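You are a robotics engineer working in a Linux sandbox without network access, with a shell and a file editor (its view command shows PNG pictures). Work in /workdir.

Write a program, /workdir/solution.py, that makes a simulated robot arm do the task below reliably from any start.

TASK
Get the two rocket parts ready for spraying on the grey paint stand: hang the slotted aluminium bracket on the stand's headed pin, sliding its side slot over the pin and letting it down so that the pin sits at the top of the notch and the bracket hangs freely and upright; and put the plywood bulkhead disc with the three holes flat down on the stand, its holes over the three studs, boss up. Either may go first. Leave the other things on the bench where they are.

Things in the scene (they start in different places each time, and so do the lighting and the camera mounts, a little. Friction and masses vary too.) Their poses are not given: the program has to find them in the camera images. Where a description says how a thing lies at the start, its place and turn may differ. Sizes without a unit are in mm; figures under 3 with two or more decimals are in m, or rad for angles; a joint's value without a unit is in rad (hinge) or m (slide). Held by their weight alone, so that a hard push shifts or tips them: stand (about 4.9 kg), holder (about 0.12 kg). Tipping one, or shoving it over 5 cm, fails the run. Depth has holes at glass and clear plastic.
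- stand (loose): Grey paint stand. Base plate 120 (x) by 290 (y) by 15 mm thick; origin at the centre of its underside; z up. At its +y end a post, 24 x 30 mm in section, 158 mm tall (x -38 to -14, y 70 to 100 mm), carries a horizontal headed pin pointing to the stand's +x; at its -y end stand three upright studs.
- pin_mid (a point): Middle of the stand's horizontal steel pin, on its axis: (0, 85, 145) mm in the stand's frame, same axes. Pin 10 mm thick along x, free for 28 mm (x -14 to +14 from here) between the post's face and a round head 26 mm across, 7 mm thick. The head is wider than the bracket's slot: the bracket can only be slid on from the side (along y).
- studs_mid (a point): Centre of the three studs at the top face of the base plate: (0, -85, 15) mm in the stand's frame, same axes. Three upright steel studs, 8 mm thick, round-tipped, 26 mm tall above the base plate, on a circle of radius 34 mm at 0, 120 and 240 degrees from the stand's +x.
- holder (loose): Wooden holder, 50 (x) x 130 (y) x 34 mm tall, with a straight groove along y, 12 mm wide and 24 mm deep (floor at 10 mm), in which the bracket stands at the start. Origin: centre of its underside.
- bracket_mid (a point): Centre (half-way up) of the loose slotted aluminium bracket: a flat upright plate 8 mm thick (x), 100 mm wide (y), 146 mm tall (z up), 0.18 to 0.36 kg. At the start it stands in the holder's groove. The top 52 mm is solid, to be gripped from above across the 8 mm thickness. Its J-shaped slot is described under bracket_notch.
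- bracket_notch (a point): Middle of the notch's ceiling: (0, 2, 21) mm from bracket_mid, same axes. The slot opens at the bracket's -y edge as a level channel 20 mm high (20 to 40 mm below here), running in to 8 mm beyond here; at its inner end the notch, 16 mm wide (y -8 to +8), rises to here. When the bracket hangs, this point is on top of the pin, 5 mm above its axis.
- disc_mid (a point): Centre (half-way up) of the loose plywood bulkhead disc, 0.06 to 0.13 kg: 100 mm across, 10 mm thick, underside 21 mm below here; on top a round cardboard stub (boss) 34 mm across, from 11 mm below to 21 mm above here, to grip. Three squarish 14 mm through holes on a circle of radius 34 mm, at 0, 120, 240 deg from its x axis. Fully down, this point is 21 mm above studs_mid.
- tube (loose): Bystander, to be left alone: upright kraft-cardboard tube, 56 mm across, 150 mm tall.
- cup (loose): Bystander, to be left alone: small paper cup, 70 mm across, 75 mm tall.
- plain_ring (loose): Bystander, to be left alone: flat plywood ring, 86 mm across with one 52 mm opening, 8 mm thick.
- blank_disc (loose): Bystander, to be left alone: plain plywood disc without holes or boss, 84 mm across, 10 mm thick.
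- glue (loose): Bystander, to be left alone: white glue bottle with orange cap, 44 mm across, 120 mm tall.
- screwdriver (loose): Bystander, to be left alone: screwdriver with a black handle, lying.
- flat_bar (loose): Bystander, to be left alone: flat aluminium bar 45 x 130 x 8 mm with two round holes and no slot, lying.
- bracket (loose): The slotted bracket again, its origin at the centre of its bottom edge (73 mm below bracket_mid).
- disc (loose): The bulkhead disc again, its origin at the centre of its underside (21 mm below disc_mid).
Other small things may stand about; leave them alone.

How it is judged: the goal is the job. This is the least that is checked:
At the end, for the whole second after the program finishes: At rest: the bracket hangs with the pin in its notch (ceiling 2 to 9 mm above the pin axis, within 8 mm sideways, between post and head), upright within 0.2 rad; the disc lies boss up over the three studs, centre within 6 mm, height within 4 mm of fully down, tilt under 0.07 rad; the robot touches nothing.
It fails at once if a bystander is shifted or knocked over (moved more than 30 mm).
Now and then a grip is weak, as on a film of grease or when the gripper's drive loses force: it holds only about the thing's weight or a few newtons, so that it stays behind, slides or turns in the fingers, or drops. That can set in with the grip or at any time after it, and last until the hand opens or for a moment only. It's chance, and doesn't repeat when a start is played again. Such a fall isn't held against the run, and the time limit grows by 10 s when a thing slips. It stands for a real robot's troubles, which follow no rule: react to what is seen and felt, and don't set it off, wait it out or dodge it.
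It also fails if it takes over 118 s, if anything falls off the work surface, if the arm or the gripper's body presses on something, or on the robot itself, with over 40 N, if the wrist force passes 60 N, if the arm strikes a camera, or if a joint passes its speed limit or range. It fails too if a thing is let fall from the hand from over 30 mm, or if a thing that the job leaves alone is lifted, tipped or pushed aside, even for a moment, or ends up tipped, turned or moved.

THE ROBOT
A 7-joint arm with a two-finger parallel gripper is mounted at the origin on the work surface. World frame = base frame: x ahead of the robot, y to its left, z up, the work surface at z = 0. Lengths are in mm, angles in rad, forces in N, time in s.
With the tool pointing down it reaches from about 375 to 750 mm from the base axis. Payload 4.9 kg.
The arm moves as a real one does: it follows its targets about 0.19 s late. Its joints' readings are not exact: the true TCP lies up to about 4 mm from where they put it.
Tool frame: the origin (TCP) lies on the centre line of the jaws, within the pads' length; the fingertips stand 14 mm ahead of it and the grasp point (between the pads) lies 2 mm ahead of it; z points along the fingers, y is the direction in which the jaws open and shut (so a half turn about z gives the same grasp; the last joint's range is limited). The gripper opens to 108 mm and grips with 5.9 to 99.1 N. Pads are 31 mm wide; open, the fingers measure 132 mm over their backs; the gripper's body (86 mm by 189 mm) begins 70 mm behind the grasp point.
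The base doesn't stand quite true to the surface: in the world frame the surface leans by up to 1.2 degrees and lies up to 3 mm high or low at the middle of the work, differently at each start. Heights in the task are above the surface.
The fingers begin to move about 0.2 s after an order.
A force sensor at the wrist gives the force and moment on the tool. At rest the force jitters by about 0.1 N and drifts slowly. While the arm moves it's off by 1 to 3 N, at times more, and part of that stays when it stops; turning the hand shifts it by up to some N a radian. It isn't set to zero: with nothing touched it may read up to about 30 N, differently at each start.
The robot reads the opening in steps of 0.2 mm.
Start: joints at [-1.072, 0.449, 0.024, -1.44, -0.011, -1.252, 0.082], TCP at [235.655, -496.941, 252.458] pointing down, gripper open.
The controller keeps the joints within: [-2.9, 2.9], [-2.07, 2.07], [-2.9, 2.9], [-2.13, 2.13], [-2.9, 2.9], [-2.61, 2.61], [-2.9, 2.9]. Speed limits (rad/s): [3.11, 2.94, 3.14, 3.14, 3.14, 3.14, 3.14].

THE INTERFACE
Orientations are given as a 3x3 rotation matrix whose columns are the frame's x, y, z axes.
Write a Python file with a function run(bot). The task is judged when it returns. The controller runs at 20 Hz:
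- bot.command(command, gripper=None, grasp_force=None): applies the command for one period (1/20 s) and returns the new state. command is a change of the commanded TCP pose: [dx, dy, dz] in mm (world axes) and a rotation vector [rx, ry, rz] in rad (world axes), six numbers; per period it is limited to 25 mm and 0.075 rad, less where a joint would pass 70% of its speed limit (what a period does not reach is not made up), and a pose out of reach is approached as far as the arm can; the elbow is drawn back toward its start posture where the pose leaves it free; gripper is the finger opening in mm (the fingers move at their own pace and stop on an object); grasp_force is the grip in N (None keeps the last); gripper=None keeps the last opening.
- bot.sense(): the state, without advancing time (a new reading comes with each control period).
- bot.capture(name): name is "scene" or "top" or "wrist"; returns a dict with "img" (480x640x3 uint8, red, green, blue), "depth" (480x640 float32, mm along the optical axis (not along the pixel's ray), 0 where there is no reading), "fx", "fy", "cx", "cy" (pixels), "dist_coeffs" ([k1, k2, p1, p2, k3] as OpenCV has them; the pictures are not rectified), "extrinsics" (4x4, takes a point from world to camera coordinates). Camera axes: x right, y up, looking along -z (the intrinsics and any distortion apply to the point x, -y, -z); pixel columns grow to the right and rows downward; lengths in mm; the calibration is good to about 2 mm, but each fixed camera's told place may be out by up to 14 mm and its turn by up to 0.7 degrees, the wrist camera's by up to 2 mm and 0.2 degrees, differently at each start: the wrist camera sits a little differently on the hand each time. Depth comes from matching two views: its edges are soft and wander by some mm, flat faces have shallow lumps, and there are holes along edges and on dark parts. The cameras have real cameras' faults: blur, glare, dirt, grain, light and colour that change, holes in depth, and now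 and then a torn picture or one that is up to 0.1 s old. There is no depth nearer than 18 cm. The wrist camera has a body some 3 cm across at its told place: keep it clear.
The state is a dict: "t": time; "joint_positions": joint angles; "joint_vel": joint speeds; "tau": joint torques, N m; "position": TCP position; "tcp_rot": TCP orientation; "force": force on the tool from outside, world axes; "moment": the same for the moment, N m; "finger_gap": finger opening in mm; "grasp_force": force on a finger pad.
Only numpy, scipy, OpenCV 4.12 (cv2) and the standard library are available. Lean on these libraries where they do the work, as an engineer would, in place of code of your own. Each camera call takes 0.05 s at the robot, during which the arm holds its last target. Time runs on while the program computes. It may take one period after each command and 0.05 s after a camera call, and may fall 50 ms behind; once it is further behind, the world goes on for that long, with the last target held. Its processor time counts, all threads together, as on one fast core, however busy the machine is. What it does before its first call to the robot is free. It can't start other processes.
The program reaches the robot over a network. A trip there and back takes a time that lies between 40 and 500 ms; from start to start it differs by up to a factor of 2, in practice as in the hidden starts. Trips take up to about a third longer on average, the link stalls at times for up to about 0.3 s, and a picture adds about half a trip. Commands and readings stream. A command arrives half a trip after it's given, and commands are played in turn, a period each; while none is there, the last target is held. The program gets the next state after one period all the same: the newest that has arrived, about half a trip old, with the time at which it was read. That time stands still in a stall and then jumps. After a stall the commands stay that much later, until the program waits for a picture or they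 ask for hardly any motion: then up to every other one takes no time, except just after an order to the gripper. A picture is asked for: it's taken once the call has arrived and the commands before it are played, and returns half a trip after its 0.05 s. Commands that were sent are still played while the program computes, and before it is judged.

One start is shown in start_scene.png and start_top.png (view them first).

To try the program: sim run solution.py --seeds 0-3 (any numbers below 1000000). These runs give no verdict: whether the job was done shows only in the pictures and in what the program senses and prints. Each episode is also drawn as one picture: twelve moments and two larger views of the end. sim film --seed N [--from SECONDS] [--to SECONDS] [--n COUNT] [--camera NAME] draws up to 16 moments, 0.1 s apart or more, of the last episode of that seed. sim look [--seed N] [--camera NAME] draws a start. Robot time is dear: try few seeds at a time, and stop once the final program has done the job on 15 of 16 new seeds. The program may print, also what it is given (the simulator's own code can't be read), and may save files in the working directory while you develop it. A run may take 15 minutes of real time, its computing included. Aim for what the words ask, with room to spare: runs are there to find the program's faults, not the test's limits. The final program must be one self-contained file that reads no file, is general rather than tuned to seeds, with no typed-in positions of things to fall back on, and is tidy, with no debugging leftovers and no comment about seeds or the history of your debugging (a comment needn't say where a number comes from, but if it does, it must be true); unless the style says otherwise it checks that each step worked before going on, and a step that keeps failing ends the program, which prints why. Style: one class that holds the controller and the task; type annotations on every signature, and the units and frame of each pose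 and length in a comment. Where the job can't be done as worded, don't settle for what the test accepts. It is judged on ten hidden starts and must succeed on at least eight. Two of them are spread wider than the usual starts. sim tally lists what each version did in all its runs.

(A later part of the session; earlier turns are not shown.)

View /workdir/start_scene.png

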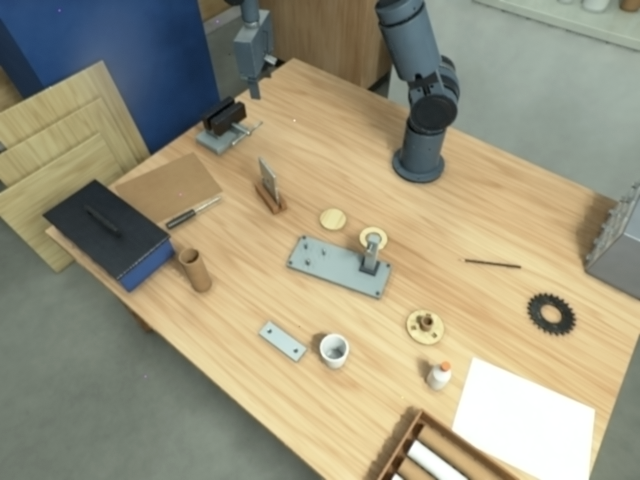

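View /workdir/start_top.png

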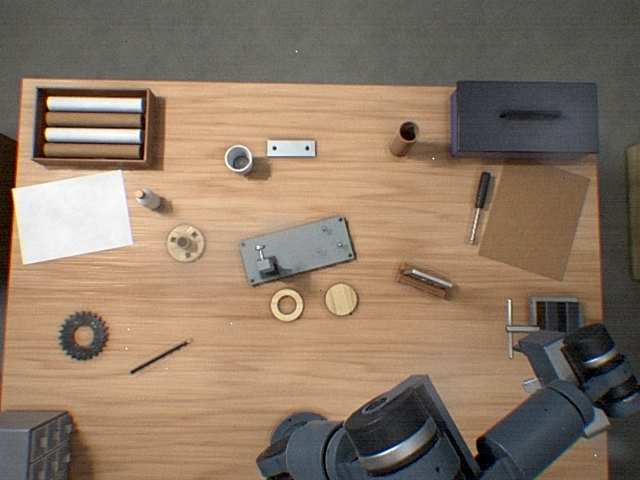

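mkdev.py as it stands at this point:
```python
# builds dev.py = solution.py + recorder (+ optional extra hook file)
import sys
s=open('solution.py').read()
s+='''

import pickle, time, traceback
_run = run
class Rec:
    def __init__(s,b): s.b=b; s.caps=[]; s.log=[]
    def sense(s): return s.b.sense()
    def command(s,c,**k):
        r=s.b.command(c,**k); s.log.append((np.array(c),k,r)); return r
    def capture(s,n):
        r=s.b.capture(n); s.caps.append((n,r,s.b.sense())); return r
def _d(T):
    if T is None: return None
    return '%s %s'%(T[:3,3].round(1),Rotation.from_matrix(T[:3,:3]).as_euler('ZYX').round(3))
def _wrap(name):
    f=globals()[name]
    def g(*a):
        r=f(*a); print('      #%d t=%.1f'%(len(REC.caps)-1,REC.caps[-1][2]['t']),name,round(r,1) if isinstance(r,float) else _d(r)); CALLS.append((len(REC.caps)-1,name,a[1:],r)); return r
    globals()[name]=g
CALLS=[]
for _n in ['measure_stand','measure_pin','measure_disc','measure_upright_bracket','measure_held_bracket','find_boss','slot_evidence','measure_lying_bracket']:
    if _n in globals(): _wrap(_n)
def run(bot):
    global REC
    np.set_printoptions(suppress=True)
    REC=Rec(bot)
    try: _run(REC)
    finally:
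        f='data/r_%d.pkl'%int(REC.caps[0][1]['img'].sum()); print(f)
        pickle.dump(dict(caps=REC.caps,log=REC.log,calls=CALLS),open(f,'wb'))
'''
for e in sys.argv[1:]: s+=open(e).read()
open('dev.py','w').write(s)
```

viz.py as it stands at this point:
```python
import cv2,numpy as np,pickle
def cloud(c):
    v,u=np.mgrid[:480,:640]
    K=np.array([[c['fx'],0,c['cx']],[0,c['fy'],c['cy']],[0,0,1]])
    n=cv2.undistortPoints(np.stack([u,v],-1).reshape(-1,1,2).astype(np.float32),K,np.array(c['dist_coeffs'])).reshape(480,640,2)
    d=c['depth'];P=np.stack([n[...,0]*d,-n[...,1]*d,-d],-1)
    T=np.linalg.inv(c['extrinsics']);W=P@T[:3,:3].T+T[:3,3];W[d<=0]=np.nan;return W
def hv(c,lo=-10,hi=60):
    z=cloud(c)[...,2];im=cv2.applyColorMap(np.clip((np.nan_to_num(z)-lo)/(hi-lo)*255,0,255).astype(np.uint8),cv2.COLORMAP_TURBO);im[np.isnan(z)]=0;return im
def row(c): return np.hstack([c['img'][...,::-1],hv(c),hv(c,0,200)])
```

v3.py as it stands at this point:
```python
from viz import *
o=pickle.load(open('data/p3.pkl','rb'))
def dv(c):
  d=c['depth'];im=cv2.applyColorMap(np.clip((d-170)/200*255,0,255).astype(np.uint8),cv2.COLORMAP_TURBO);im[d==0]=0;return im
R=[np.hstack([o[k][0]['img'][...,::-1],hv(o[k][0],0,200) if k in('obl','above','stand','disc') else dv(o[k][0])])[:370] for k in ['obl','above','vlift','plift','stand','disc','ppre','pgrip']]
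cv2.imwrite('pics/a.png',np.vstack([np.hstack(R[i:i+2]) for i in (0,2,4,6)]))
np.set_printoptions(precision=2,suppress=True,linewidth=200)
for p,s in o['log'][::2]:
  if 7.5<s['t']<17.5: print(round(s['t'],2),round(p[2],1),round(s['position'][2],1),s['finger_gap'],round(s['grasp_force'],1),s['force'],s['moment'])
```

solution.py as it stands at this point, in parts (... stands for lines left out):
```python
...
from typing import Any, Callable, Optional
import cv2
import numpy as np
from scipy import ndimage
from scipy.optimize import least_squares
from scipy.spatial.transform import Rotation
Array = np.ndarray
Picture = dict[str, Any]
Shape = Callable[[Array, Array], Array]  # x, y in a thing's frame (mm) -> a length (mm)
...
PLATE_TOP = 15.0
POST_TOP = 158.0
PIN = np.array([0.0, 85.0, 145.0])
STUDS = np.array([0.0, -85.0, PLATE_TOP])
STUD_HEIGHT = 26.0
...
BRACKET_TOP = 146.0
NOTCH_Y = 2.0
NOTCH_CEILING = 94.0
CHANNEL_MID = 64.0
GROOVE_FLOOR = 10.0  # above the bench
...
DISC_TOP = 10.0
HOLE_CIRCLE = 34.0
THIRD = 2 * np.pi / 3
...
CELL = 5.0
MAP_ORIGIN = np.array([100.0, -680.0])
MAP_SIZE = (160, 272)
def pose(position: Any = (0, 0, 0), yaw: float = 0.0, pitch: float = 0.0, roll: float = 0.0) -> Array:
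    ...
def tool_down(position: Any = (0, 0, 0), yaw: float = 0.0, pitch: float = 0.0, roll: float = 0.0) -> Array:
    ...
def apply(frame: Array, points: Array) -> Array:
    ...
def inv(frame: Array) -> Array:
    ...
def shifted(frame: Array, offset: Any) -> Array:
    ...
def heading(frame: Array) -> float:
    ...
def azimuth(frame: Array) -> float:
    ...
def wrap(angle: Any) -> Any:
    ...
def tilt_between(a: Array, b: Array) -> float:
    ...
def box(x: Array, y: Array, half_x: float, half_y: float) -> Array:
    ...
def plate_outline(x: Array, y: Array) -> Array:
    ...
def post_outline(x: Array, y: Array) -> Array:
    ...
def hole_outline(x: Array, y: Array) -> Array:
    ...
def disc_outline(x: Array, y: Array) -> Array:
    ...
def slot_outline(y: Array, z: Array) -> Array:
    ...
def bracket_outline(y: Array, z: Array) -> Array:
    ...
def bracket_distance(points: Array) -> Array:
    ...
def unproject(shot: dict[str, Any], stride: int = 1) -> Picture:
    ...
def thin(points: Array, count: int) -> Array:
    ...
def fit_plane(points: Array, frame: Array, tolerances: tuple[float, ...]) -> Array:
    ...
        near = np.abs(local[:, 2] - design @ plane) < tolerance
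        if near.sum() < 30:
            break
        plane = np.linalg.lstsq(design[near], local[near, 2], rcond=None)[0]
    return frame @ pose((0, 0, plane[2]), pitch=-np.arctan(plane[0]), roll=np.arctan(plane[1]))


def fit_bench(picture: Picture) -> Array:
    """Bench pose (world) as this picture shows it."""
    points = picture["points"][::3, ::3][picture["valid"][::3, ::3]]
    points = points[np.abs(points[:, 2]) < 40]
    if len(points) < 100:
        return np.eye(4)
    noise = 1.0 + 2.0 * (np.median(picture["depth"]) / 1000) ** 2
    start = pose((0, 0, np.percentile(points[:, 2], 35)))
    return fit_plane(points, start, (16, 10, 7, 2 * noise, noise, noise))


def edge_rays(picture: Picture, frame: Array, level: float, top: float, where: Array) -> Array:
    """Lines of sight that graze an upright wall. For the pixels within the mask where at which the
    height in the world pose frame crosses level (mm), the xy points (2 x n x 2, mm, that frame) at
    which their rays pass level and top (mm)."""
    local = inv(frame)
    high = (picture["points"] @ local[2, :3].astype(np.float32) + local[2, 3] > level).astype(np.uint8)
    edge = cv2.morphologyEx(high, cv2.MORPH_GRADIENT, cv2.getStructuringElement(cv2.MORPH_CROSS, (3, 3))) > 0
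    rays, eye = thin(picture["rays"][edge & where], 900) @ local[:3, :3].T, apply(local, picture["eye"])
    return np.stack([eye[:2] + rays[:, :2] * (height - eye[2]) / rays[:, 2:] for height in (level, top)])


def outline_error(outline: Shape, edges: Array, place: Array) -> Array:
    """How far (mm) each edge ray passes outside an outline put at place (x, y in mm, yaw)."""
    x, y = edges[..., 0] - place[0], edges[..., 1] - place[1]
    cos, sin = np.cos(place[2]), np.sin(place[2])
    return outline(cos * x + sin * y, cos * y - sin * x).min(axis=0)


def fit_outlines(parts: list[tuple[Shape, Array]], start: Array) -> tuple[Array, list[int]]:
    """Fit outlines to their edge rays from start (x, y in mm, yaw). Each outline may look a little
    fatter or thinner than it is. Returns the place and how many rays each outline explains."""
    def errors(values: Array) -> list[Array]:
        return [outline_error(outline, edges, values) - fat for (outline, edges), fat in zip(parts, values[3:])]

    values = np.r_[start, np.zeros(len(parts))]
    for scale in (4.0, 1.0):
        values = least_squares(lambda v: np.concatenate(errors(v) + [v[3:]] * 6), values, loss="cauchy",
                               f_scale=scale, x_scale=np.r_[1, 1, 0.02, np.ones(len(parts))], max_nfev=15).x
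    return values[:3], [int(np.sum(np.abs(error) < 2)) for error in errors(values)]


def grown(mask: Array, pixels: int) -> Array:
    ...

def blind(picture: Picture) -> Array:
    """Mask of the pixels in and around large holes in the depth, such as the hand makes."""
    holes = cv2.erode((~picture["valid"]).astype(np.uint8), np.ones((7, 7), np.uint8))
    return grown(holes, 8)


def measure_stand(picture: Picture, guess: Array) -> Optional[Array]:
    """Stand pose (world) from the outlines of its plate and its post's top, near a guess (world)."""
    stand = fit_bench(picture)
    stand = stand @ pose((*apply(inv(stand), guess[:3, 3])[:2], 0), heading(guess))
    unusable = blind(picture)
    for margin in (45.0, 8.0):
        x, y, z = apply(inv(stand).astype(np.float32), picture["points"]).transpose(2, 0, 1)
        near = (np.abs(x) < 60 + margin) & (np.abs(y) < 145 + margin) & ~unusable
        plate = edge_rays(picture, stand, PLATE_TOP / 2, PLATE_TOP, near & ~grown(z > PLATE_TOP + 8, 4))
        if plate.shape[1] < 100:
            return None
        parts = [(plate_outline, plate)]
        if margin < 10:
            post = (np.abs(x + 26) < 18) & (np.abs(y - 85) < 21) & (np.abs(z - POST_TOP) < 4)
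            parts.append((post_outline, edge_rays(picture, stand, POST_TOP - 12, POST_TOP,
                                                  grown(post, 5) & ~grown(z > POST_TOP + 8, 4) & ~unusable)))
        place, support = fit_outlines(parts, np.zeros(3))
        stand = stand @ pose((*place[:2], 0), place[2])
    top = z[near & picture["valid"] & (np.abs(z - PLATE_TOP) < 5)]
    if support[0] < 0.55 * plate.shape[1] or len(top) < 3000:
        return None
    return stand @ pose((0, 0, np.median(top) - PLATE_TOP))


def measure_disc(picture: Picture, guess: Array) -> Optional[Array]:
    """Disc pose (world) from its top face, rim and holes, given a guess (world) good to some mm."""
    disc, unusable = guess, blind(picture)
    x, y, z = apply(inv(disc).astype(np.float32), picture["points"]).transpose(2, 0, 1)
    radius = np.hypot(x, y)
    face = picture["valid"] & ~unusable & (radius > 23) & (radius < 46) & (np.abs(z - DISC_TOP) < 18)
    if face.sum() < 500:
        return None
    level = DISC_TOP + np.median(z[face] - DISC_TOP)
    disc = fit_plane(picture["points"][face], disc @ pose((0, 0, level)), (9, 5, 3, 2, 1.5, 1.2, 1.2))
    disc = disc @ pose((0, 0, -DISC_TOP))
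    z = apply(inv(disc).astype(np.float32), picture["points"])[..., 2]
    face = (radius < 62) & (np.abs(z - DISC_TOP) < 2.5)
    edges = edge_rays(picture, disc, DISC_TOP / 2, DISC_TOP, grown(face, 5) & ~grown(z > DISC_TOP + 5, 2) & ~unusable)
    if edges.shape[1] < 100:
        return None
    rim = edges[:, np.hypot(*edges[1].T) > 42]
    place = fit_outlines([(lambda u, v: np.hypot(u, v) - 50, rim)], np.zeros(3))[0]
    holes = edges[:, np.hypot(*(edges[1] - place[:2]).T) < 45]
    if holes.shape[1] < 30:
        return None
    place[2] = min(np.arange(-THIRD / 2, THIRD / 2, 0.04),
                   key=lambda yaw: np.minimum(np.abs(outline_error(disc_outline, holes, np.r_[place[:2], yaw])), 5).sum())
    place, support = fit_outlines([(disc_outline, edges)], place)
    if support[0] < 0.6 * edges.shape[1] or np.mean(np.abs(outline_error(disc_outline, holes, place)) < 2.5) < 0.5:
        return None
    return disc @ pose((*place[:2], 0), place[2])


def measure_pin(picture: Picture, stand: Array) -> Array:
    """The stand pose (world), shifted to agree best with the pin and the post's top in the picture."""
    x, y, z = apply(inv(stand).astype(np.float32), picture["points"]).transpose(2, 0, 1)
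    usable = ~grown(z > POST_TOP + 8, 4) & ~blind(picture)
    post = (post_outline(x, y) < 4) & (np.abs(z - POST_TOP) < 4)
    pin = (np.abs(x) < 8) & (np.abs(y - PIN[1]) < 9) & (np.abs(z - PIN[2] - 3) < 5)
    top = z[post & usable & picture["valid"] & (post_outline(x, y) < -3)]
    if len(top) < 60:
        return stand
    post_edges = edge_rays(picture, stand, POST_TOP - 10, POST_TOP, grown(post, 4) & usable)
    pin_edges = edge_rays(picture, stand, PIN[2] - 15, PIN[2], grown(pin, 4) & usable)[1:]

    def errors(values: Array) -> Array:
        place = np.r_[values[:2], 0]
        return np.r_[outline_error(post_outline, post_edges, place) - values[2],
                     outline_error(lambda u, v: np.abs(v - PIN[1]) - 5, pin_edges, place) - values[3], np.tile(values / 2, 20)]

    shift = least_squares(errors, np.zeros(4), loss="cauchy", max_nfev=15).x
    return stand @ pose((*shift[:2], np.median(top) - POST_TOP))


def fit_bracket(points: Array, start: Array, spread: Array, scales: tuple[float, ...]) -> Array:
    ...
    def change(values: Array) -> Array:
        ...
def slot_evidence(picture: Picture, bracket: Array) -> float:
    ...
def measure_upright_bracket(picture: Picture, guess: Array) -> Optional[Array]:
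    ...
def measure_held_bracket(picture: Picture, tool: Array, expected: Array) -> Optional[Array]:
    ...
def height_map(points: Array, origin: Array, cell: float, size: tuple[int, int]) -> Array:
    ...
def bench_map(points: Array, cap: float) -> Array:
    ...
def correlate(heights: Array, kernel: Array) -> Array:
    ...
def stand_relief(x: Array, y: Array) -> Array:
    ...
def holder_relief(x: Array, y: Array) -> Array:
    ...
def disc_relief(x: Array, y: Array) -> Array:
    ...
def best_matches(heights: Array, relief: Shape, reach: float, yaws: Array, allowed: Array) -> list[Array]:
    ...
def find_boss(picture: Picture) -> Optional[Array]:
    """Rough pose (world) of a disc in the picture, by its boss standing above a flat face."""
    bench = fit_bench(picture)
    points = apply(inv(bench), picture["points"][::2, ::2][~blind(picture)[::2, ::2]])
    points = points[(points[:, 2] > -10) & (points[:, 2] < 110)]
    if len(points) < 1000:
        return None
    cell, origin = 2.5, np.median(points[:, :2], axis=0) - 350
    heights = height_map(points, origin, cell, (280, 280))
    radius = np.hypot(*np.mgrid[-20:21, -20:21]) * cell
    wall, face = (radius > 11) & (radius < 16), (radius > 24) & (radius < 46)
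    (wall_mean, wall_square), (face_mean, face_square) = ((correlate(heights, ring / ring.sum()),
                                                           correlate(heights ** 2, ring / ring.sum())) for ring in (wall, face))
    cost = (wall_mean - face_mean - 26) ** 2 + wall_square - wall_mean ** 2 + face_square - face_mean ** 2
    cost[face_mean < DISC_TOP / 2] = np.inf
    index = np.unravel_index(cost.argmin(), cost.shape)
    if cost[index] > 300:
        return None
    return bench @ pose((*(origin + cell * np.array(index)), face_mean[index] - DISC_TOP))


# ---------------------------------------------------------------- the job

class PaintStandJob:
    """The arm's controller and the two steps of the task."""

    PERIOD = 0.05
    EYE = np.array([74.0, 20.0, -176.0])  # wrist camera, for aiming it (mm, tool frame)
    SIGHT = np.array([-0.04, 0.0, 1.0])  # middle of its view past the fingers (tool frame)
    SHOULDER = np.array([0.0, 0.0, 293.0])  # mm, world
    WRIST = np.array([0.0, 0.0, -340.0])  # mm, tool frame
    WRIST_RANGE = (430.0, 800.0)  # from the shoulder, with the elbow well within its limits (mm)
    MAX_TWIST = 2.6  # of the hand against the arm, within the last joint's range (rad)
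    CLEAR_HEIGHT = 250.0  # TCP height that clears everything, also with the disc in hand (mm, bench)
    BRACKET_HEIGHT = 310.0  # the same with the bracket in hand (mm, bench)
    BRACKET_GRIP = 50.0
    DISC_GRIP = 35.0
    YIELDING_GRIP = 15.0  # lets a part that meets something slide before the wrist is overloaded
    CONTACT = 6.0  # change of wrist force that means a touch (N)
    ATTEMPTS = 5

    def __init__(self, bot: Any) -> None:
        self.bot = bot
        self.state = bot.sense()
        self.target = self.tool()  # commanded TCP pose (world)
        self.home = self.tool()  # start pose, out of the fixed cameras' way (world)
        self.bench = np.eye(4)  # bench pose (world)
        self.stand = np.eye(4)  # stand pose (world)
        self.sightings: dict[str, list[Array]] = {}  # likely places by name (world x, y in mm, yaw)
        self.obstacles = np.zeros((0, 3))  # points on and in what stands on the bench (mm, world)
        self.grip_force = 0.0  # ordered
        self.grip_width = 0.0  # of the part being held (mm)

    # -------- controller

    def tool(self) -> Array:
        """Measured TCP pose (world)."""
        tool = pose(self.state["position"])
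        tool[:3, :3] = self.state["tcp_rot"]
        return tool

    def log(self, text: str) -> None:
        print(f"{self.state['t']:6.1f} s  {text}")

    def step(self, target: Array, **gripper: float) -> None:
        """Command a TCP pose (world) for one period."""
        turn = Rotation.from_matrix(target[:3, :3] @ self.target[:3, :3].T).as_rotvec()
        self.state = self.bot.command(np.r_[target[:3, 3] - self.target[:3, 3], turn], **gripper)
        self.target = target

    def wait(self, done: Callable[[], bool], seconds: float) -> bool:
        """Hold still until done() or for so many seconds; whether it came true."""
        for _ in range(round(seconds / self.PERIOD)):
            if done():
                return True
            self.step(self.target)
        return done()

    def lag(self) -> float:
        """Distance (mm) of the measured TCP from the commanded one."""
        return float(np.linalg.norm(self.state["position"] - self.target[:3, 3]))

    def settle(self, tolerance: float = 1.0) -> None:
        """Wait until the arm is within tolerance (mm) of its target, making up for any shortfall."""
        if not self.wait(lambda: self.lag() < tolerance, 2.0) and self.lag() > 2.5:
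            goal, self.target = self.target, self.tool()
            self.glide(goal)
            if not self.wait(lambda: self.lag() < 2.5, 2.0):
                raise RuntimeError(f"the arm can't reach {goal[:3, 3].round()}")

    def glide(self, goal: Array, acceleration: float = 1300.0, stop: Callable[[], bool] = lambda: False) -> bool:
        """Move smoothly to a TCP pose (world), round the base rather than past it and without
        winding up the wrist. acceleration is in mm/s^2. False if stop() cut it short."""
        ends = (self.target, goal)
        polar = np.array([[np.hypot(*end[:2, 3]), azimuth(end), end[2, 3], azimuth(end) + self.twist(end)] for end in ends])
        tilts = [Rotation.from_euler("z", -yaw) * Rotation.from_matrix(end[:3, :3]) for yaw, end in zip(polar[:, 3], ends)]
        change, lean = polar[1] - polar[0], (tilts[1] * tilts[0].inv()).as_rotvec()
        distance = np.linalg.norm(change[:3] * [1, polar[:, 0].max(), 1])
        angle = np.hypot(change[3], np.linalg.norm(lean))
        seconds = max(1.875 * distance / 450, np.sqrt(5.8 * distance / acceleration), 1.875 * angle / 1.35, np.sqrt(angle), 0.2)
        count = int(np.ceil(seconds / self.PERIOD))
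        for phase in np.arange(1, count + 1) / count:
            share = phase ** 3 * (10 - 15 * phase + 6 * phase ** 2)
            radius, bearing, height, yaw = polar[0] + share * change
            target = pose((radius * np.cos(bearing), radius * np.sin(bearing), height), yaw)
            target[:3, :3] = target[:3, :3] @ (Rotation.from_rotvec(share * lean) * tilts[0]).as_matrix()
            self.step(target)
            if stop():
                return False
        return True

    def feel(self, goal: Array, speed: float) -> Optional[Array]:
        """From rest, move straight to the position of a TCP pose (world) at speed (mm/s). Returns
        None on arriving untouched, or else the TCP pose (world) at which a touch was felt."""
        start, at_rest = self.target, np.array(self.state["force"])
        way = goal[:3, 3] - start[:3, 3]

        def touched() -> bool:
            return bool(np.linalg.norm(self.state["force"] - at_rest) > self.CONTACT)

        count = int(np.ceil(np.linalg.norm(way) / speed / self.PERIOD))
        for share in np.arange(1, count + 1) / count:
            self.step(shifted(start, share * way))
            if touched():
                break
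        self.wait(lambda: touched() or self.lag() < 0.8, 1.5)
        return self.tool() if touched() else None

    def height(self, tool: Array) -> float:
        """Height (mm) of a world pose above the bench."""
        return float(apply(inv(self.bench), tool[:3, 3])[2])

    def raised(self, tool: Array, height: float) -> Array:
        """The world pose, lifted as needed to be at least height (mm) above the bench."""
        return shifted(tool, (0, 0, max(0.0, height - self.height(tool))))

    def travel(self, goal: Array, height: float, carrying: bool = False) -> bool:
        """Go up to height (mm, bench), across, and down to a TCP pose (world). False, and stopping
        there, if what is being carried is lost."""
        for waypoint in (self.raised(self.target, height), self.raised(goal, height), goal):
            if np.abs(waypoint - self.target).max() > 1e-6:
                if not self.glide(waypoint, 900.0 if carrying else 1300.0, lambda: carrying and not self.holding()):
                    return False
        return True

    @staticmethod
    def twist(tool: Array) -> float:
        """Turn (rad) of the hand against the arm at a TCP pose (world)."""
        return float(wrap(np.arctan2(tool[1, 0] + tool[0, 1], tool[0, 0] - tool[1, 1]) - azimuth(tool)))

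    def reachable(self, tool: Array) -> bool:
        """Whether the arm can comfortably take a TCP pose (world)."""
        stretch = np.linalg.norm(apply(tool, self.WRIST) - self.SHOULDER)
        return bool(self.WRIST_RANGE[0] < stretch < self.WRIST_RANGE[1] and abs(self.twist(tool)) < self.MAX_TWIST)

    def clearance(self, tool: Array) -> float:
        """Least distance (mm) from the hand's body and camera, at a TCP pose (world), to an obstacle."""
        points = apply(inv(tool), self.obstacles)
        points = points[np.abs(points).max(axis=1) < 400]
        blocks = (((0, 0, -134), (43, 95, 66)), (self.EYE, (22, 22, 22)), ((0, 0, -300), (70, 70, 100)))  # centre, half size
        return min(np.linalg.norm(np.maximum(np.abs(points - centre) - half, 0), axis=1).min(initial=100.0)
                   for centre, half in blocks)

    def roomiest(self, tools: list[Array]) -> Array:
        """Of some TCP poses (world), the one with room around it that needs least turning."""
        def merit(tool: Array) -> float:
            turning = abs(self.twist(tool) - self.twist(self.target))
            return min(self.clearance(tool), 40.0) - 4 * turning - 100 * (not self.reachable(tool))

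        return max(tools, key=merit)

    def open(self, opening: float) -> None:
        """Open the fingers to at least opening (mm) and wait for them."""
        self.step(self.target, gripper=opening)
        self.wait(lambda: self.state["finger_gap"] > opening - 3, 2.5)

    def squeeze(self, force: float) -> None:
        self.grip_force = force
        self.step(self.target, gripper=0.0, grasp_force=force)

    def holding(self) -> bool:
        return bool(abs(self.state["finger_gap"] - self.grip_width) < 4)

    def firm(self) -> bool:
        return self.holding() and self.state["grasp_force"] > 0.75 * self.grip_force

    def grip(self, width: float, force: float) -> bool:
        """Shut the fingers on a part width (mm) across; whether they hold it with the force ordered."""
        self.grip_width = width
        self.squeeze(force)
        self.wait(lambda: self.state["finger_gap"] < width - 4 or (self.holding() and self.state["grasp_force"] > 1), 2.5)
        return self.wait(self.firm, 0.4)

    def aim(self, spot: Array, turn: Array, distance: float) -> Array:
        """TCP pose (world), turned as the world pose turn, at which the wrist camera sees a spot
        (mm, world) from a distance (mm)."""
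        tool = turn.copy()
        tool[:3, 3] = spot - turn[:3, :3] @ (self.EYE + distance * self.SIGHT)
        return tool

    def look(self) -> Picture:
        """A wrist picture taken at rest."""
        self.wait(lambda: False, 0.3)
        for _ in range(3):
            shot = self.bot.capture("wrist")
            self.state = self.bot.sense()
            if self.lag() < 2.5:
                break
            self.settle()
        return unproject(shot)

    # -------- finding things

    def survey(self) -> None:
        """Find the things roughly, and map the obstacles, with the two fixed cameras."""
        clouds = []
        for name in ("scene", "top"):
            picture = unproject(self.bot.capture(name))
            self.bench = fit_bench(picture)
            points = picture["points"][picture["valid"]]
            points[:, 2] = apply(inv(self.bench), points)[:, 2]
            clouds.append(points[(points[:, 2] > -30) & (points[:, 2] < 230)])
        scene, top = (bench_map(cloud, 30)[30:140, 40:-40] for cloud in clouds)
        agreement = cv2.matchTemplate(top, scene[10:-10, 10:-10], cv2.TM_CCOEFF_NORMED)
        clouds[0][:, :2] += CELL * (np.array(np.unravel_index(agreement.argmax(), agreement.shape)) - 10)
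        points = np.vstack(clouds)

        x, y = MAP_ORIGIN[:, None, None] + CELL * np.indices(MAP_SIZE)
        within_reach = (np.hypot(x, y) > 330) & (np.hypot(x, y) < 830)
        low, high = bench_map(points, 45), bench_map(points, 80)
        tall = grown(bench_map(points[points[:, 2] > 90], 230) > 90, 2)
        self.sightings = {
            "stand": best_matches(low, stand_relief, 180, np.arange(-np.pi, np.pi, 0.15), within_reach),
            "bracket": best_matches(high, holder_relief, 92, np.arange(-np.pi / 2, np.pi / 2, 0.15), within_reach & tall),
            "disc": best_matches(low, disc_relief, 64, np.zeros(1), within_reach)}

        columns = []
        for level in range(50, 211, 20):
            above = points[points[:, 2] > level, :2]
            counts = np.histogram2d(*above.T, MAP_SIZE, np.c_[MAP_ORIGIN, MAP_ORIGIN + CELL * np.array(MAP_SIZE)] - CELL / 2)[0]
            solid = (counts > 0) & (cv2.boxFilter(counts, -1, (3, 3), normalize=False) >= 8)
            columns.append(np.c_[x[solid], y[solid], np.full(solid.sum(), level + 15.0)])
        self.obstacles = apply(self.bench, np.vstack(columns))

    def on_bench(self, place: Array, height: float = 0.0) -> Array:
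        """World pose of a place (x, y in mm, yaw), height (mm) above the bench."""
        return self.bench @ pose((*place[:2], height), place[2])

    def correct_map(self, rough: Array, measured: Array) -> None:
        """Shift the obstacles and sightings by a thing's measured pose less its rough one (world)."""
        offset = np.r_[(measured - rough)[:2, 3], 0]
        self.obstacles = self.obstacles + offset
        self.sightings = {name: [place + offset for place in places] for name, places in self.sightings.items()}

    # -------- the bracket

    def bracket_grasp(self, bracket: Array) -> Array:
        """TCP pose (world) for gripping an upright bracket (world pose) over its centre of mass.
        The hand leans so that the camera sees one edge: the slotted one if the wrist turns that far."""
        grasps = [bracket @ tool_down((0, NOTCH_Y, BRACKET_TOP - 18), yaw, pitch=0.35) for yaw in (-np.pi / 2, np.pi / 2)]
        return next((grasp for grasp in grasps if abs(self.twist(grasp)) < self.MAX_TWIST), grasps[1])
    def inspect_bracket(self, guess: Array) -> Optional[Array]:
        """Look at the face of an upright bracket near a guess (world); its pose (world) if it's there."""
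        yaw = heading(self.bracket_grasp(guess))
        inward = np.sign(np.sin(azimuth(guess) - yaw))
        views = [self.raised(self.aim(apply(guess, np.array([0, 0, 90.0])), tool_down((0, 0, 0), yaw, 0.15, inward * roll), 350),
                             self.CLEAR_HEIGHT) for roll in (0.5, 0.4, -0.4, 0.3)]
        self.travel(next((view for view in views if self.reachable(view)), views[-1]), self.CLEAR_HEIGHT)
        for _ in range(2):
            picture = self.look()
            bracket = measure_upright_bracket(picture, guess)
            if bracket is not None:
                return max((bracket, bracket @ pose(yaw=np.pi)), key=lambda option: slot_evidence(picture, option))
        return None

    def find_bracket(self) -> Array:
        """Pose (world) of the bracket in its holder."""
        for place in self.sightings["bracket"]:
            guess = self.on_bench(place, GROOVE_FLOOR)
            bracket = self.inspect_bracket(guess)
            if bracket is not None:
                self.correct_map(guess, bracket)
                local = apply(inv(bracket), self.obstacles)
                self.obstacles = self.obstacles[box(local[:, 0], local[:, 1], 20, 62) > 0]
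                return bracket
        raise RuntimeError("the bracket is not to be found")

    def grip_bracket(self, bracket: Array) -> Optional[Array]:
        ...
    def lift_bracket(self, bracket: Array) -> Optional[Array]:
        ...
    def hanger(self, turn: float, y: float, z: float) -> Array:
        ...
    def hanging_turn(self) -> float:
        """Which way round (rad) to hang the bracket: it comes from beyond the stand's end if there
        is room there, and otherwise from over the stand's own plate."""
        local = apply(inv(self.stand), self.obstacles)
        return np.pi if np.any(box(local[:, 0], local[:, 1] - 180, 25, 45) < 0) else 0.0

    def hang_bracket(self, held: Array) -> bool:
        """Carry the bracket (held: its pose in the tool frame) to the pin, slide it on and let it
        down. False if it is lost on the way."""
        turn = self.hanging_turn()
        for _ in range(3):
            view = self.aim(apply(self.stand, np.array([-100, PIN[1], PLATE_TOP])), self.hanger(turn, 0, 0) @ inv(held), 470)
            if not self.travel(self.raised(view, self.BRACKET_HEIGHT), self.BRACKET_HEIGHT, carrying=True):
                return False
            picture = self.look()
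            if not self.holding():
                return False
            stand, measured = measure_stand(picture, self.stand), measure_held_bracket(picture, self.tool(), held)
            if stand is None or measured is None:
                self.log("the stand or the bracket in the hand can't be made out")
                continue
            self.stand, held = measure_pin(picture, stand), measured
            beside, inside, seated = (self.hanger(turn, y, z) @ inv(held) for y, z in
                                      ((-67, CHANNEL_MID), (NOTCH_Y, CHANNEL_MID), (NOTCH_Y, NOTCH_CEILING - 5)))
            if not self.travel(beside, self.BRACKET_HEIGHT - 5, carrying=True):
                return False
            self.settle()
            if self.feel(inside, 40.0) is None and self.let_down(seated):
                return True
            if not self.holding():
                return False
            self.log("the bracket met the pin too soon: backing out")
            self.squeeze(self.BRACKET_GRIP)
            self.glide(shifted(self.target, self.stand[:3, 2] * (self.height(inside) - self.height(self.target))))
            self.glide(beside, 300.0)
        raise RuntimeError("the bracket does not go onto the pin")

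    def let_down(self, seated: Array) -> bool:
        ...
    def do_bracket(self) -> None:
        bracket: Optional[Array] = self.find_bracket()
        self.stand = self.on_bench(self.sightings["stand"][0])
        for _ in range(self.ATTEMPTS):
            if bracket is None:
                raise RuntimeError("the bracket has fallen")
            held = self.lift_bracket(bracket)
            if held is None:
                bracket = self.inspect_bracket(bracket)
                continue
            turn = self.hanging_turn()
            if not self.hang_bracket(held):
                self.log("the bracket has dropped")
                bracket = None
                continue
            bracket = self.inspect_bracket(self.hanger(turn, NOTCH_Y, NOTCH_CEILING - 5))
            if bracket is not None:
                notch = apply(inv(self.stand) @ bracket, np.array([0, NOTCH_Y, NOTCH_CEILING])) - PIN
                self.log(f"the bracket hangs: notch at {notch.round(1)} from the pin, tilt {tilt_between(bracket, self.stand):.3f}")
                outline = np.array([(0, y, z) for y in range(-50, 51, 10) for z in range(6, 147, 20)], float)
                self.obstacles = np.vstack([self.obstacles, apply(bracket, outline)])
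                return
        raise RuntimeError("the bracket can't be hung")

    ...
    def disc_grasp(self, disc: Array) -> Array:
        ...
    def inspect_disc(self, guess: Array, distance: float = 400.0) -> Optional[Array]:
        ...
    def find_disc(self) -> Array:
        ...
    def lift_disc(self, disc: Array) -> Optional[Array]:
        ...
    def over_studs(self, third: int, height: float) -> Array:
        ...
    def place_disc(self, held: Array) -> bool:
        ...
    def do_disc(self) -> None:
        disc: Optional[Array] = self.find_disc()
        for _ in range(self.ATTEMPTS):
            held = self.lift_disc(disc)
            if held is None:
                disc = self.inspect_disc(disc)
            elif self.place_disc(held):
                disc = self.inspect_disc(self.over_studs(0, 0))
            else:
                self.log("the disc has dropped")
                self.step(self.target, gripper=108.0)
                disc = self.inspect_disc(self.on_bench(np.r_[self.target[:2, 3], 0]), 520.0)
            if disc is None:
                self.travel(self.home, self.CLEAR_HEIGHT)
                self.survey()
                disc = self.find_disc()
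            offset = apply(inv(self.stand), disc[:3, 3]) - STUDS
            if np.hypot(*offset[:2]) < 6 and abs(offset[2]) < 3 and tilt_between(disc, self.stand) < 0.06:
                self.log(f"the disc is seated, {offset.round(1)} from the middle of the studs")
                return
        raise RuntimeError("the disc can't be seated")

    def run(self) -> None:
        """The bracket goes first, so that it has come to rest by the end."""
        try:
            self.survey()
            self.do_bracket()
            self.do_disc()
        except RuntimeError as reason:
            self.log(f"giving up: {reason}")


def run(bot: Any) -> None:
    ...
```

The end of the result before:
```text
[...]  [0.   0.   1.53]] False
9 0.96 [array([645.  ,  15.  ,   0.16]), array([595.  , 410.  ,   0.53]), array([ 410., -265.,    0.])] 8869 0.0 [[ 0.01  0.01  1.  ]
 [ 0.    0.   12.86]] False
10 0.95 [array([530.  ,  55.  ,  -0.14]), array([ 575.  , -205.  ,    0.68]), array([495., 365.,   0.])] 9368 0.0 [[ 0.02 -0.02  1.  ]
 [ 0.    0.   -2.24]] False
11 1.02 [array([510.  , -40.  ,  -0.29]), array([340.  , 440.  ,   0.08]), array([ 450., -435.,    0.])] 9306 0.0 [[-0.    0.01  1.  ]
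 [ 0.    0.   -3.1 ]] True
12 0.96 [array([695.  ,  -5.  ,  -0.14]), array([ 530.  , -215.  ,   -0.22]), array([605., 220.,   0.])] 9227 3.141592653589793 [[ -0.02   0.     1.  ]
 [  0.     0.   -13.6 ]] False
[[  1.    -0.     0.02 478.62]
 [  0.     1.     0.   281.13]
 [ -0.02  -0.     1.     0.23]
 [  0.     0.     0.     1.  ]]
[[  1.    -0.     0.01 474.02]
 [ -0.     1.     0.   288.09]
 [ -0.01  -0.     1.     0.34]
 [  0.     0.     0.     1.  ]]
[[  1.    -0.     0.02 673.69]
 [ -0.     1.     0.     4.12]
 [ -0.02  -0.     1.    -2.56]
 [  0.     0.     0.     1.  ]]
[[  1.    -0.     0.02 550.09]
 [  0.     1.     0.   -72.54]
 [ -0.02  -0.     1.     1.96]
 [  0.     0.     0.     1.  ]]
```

```bash
cd /workdir; python3 - <<'E'
s=open('solution.py').read()
def rep(a,b,n=1):
    global s
    assert s.count(a)>=1,a
    s=s.replace(a,b)
a=s.index("def fit_bench");b=s.index("def edge_rays")
s=s[:a]+'''def fit_bench(picture: Picture, prior: Array) -> Array:
    """Bench pose (world) as this picture shows it, starting from an earlier one (world)."""
    points = picture["points"][::3, ::3][picture["valid"][::3, ::3]]
    heights = apply(inv(prior), points)[:, 2]
    low = np.abs(heights) < 45
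    if low.sum() < 100:
        return prior
    noise = 1.0 + 2.0 * (np.median(picture["depth"][::3, ::3]) / 1000) ** 2
    start = prior @ pose((0, 0, np.percentile(heights[low], 35)))
    return fit_plane(points[low], start, tuple(noise * factor for factor in (5, 4, 3, 2, 1, 1)))


'''+s[b:]
rep("    stand = fit_bench(picture)\n","    stand = picture[\"bench\"]\n")
rep("    bench = fit_bench(picture)\n","    bench = picture[\"bench\"]\n")
rep("self.bench = fit_bench(picture)","self.bench = fit_bench(picture, np.eye(4))")
rep('''        return unproject(shot)
''','''        picture = unproject(shot)
        picture["bench"] = self.bench = fit_bench(picture, self.bench)
        return picture
''')
rep('"""A wrist picture taken at rest."""','"""A wrist picture taken at rest, with the bench pose (world) that it shows as "bench"."""')
rep("self.obstacles = apply(self.bench, np.vstack(columns))","self.obstacles = np.vstack(columns)")
rep("stands on the bench (mm, world)","stands on the bench (mm, bench)")
rep("apply(inv(tool), self.obstacles)","apply(inv(tool) @ self.bench, self.obstacles)")
rep("apply(inv(bracket), self.obstacles)","apply(inv(bracket) @ self.bench, self.obstacles)")
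rep("apply(inv(self.stand), self.obstacles)","apply(inv(self.stand) @ self.bench, self.obstacles)")
rep("apply(bracket, outline)","apply(inv(self.bench) @ bracket, outline)")
rep('''            bracket = measure_upright_bracket(picture, guess)
''','''            base = self.bench @ pose((*guess[:2, 3], height), heading(guess))
            bracket = measure_upright_bracket(picture, base)
''')
rep('''        yaw = heading(self.bracket_grasp(guess))
''','''        yaw, height = heading(self.bracket_grasp(guess)), self.height(guess)
''')
open('solution.py','w').write(s)
E
python3 mkdev.py; sim run dev.py --seeds 4
```

```text
seed 4: ran (31.74 s, 0.75 s of it while the program computed)
  peaks (forces smoothed over 0.04 s; joint_speed as a share of its limit): {'wrist_N': 4.56, 'joint_speed': 0.45}
  printed:
          #2 t=5.4 measure_upright_bracket None
          #3 t=6.4 measure_upright_bracket None
          #4 t=10.0 measure_upright_bracket [ 544.1 -236.7   10.6] [-0.349  0.013 -0.013]
          #4 t=10.0 slot_evidence 11.1
          #4 t=10.0 slot_evidence -1.2
          #5 t=14.9 measure_held_bracket [ 46.9   0.1 123.8] [-1.571  0.     2.802]
          #6 t=18.4 measure_stand [630.5  89.5  -1.8] [-0.237  0.014 -0.005]
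          #6 t=18.4 measure_held_bracket [ 46.    0.1 120.6] [-1.571  0.     2.805]
          #6 t=18.4 measure_pin [630.5  89.5  -1.8] [-0.237  0.014 -0.005]
          #7 t=29.2 measure_upright_bracket None
          #8 t=30.2 measure_upright_bracket None
      30.2 s  giving up: the bracket has fallen
    data/r_91340919.pkl
seed 4 drawn, picture: /workdir/pics/film_13_4.png
1 run
```

```bash
cd /workdir; cat > show.py <<'E'
import sys
from viz import *
o=pickle.load(open(sys.argv[1],'rb'));idx=[int(a) for a in sys.argv[2:]] or range(2,len(o['caps']))
R=[]
for i in idx:
    c=o['caps'][i][1];r=np.hstack([c['img'][...,::-1],hv(c,-10,180)])[:370].copy();cv2.putText(r,'#%d'%i,(5,25),0,.9,(0,0,255),2);R.append(r)
if len(R)%2:R.append(R[0]*0)
cv2.imwrite('pics/a.png',cv2.resize(np.vstack([np.hstack(R[i:i+2]) for i in range(0,len(R),2)]),None,fx=.7,fy=.7,interpolation=cv2.INTER_AREA))
E
python3 show.py data/r_91340919.pkl
```

View /workdir/pics/a.png

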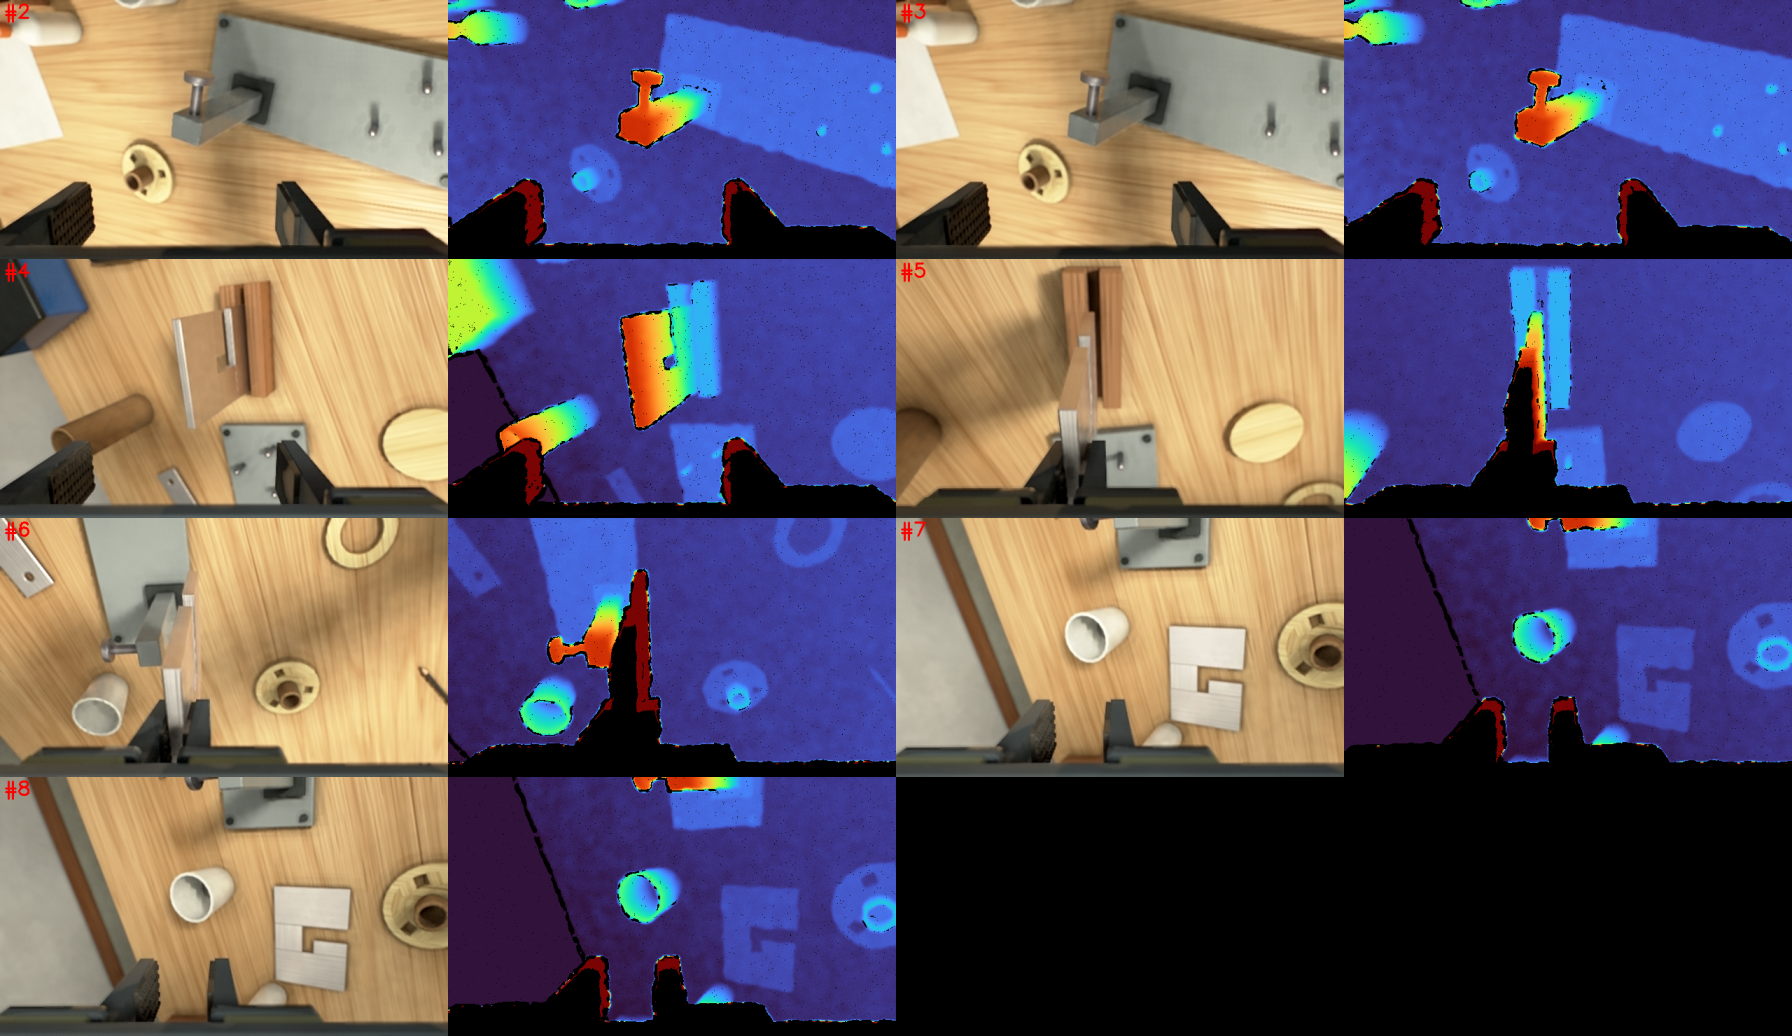

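```bash
cd /workdir; cp data/r_91340919.pkl data/lying0.pkl; cat > ed.py <<'E'
s=open('solution.py').read()
def rep(a,b):
    global s
    assert s.count(a)==1,(s.count(a),a)
    s=s.replace(a,b)
def sec(a,b,new):
    global s
    i=s.index(a);j=s.index(b,i+1);s=s[:i]+new+s[j:]
def save(): open('solution.py','w').write(s)
E
python3 - <<'E'
from ed import *
sec("def fit_outlines","def grown",'''def fit_outline(outline: Shape, edges: Array, start: Array) -> tuple[Array, Array]:
    """Fit an outline, which may look a little fatter or thinner than it is, to edge rays from start
    (x, y in mm, yaw). Returns its place and the mask of the rays that it explains."""
    def errors(values: Array) -> Array:
        return np.r_[outline_error(outline, edges, values) - values[3], (values[:3] - start) / 10, np.repeat(values[3], 6)]

    values = np.r_[start, 0]
    for scale in (4.0, 1.0):
        values = least_squares(errors, values, loss="cauchy", f_scale=scale, x_scale=[1, 1, 0.02, 1], max_nfev=15).x
    return values[:3], np.abs(errors(values)[:edges.shape[1]]) < 2.5


''')
sec("def measure_stand","def measure_disc",'''def measure_stand(picture: Picture, guess: Array) -> Optional[Array]:
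    """Stand pose (world) from the outline of its plate, near a guess (world). A side and an end of
    the plate must be in view."""
    bench, unusable = picture["bench"], blind(picture)
    stand = bench @ pose((*apply(inv(bench), guess[:3, 3])[:2], 0), heading(guess))
    for margin in (45.0, 8.0):
        x, y, z = apply(inv(stand).astype(np.float32), picture["points"]).transpose(2, 0, 1)
        near = (np.abs(x) < 60 + margin) & (np.abs(y) < 145 + margin) & ~unusable
        edges = edge_rays(picture, stand, PLATE_TOP / 2, PLATE_TOP, near & ~grown(z > PLATE_TOP + 8, 4))
        if edges.shape[1] < 100:
            return None
        place, explained = fit_outline(plate_outline, edges, np.zeros(3))
        stand = stand @ pose((*place[:2], 0), place[2])
    across, along = np.abs(edges[1, explained]).T
    top = z[near & picture["valid"] & (np.abs(z - PLATE_TOP) < 5)]
    if explained.mean() < 0.55 or min(np.sum(across < 50), np.sum(along < 135)) < 30 or len(top) < 3000:
        return None
    return stand @ pose((0, 0, np.median(top) - PLATE_TOP))


''')
rep("place = fit_outlines([(lambda u, v: np.hypot(u, v) - 50, rim)], np.zeros(3))[0]","place = fit_outline(lambda u, v: np.hypot(u, v) - 50, rim, np.zeros(3))[0]")
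rep("place, support = fit_outlines([(disc_outline, edges)], place)","place, explained = fit_outline(disc_outline, edges, place)")
rep("support[0] < 0.6 * edges.shape[1] or","explained.mean() < 0.6 or")
sec("def measure_pin","    post_edges =",'''def measure_pin(picture: Picture, stand: Array) -> Optional[Array]:
    """The stand pose (world), shifted by some mm to agree with the post's top and the pin."""
    for margin in (12.0, 6.0):
        x, y, z = apply(inv(stand).astype(np.float32), picture["points"]).transpose(2, 0, 1)
        top = picture["valid"] & (post_outline(x, y) < margin) & (x < -12) & (np.abs(z - POST_TOP) < margin * 0.6)
        if top.sum() < 150:
            return None
        stand = stand @ pose(np.array([np.median(axis[top]) for axis in (x, y, z)]) - [-26, PIN[1], POST_TOP])
    x, y, z = apply(inv(stand).astype(np.float32), picture["points"]).transpose(2, 0, 1)
    usable = ~grown(z > POST_TOP + 8, 4) & ~blind(picture)
    post = (post_outline(x, y) < 4) & (np.abs(z - POST_TOP) < 4)
    pin = (np.abs(x) < 8) & (np.abs(y - PIN[1]) < 9) & (np.abs(z - PIN[2] - 3) < 5)
    top = z[post & usable & picture["valid"] & (post_outline(x, y) < -3)]
    if len(top) < 60:
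        return None
''')
rep("np.tile(values / 2, 20)]","values[:2] / 2, np.tile(values[2:], 5)]")
rep('''        self.sightings = {
            "stand": best_matches(low, stand_relief, 180, np.arange(-np.pi, np.pi, 0.15), within_reach),
            "bracket": best_matches(high, holder_relief, 92, np.arange(-np.pi / 2, np.pi / 2, 0.15), within_reach & tall),
''','''        stands = best_matches(low, stand_relief, 180, np.arange(-np.pi, np.pi, 0.15), within_reach)
        off_stand = outline_error(plate_outline, np.dstack([x, y])[None], stands[0]) > 10
        self.sightings = {
            "stand": stands,
            "bracket": best_matches(high, holder_relief, 92, np.arange(-np.pi / 2, np.pi / 2, 0.15), within_reach & tall & off_stand),
''')
rep('''    # -------- the bracket
''','''    def find_stand(self) -> None:
        """Measure the stand, looking down on the whole of it."""
        for place in self.sightings["stand"]:
            guess = self.on_bench(place)
            turn = tool_down(yaw=azimuth(guess) + wrap(2 * (place[2] - azimuth(guess))) / 2)
            self.travel(self.aim(guess[:3, 3], turn, 470), self.CLEAR_HEIGHT)
            for _ in range(2):
                picture = self.look()
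                stand = measure_stand(picture, guess)
                for option in [] if stand is None else [stand, stand @ pose(yaw=np.pi)]:
                    if measure_pin(picture, option) is not None:
                        self.stand = option
                        self.correct_map(guess, option)
                        return
        raise RuntimeError("the stand is not to be found")

    # -------- the bracket
''')
rep("        self.stand = self.on_bench(self.sightings[\"stand\"][0])\n","")
rep("                self.correct_map(guess, bracket)\n","")
rep("            self.survey()\n            self.do_bracket()","            self.survey()\n            self.find_stand()\n            self.do_bracket()")
rep("np.array([-100, PIN[1], PLATE_TOP])), self.hanger(turn, 0, 0) @ inv(held), 470)","PIN - [110, 0, 0]), self.hanger(turn, 0, 0) @ inv(held), 320)")
rep("stand, measured = measure_stand(picture, self.stand), measure_held","stand, measured = measure_pin(picture, self.stand), measure_held")
rep("self.stand, held = measure_pin(picture, stand), measured","self.stand, held = stand, measured")
save()
E
python3 mkdev.py; sim run dev.py --seeds 4
```

```text
seed 4: stopped at 54.38 s: the force at the wrist passed 60 N (54.38 s, 1.08 s of it while the program computed)
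  peaks (forces smoothed over 0.04 s; joint_speed as a share of its limit): {'wrist_N': 60.09, 'joint_speed': 0.45}
  printed:
          #2 t=5.3 measure_stand [609.3   2.6  -1.8] [-0.247  0.017 -0.006]
          #2 t=5.3 measure_pin [609.4   2.7  -1.8] [-0.247  0.017 -0.006]
          #3 t=8.9 measure_upright_bracket [ 543.7 -236.7   10.6] [-0.348  0.014 -0.012]
          #3 t=8.9 slot_evidence 11.1
          #3 t=8.9 slot_evidence 2.3
          #4 t=13.8 measure_held_bracket [ 46.1   0.  121.2] [-1.571  0.     2.798]
          #5 t=17.3 measure_pin [608.4   3.2  -1.3] [-0.247  0.017 -0.006]
          #5 t=17.3 measure_held_bracket [ 45.9  -0.1 119.9] [-1.571  0.     2.803]
          #6 t=27.6 measure_upright_bracket [630.2  82.9  54.2] [-0.242  0.017 -0.021]
          #6 t=27.6 slot_evidence 11.7
          #6 t=27.6 slot_evidence -1.7
      27.6 s  the bracket hangs: notch at [0.8 0.8 4.9] from the pin, tilt 0.015
          #7 t=30.2 find_boss [479.3 280.8  -2.1] [ 0.     0.018 -0.005]
          #7 t=30.2 measure_disc [478.2 280.4  -1. ] [0.715 0.017 0.008]
          #8 t=39.6 measure_stand [607.7   1.3  -1.8] [-0.245  0.016 -0.005]
          #8 t=39.6 measure_disc [677.2 -49.6 193. ] [-0.26   0.02  -0.009]
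          #9 t=49.5 find_boss [582.  -75.6  13.7] [ 0.     0.017 -0.001]
          #9 t=49.5 measure_disc [580.3 -75.   13.9] [-0.274  0.015 -0.006]
    data/r_91340919.pkl
seed 4 drawn, picture: /workdir/pics/film_14_4.png
1 run
```

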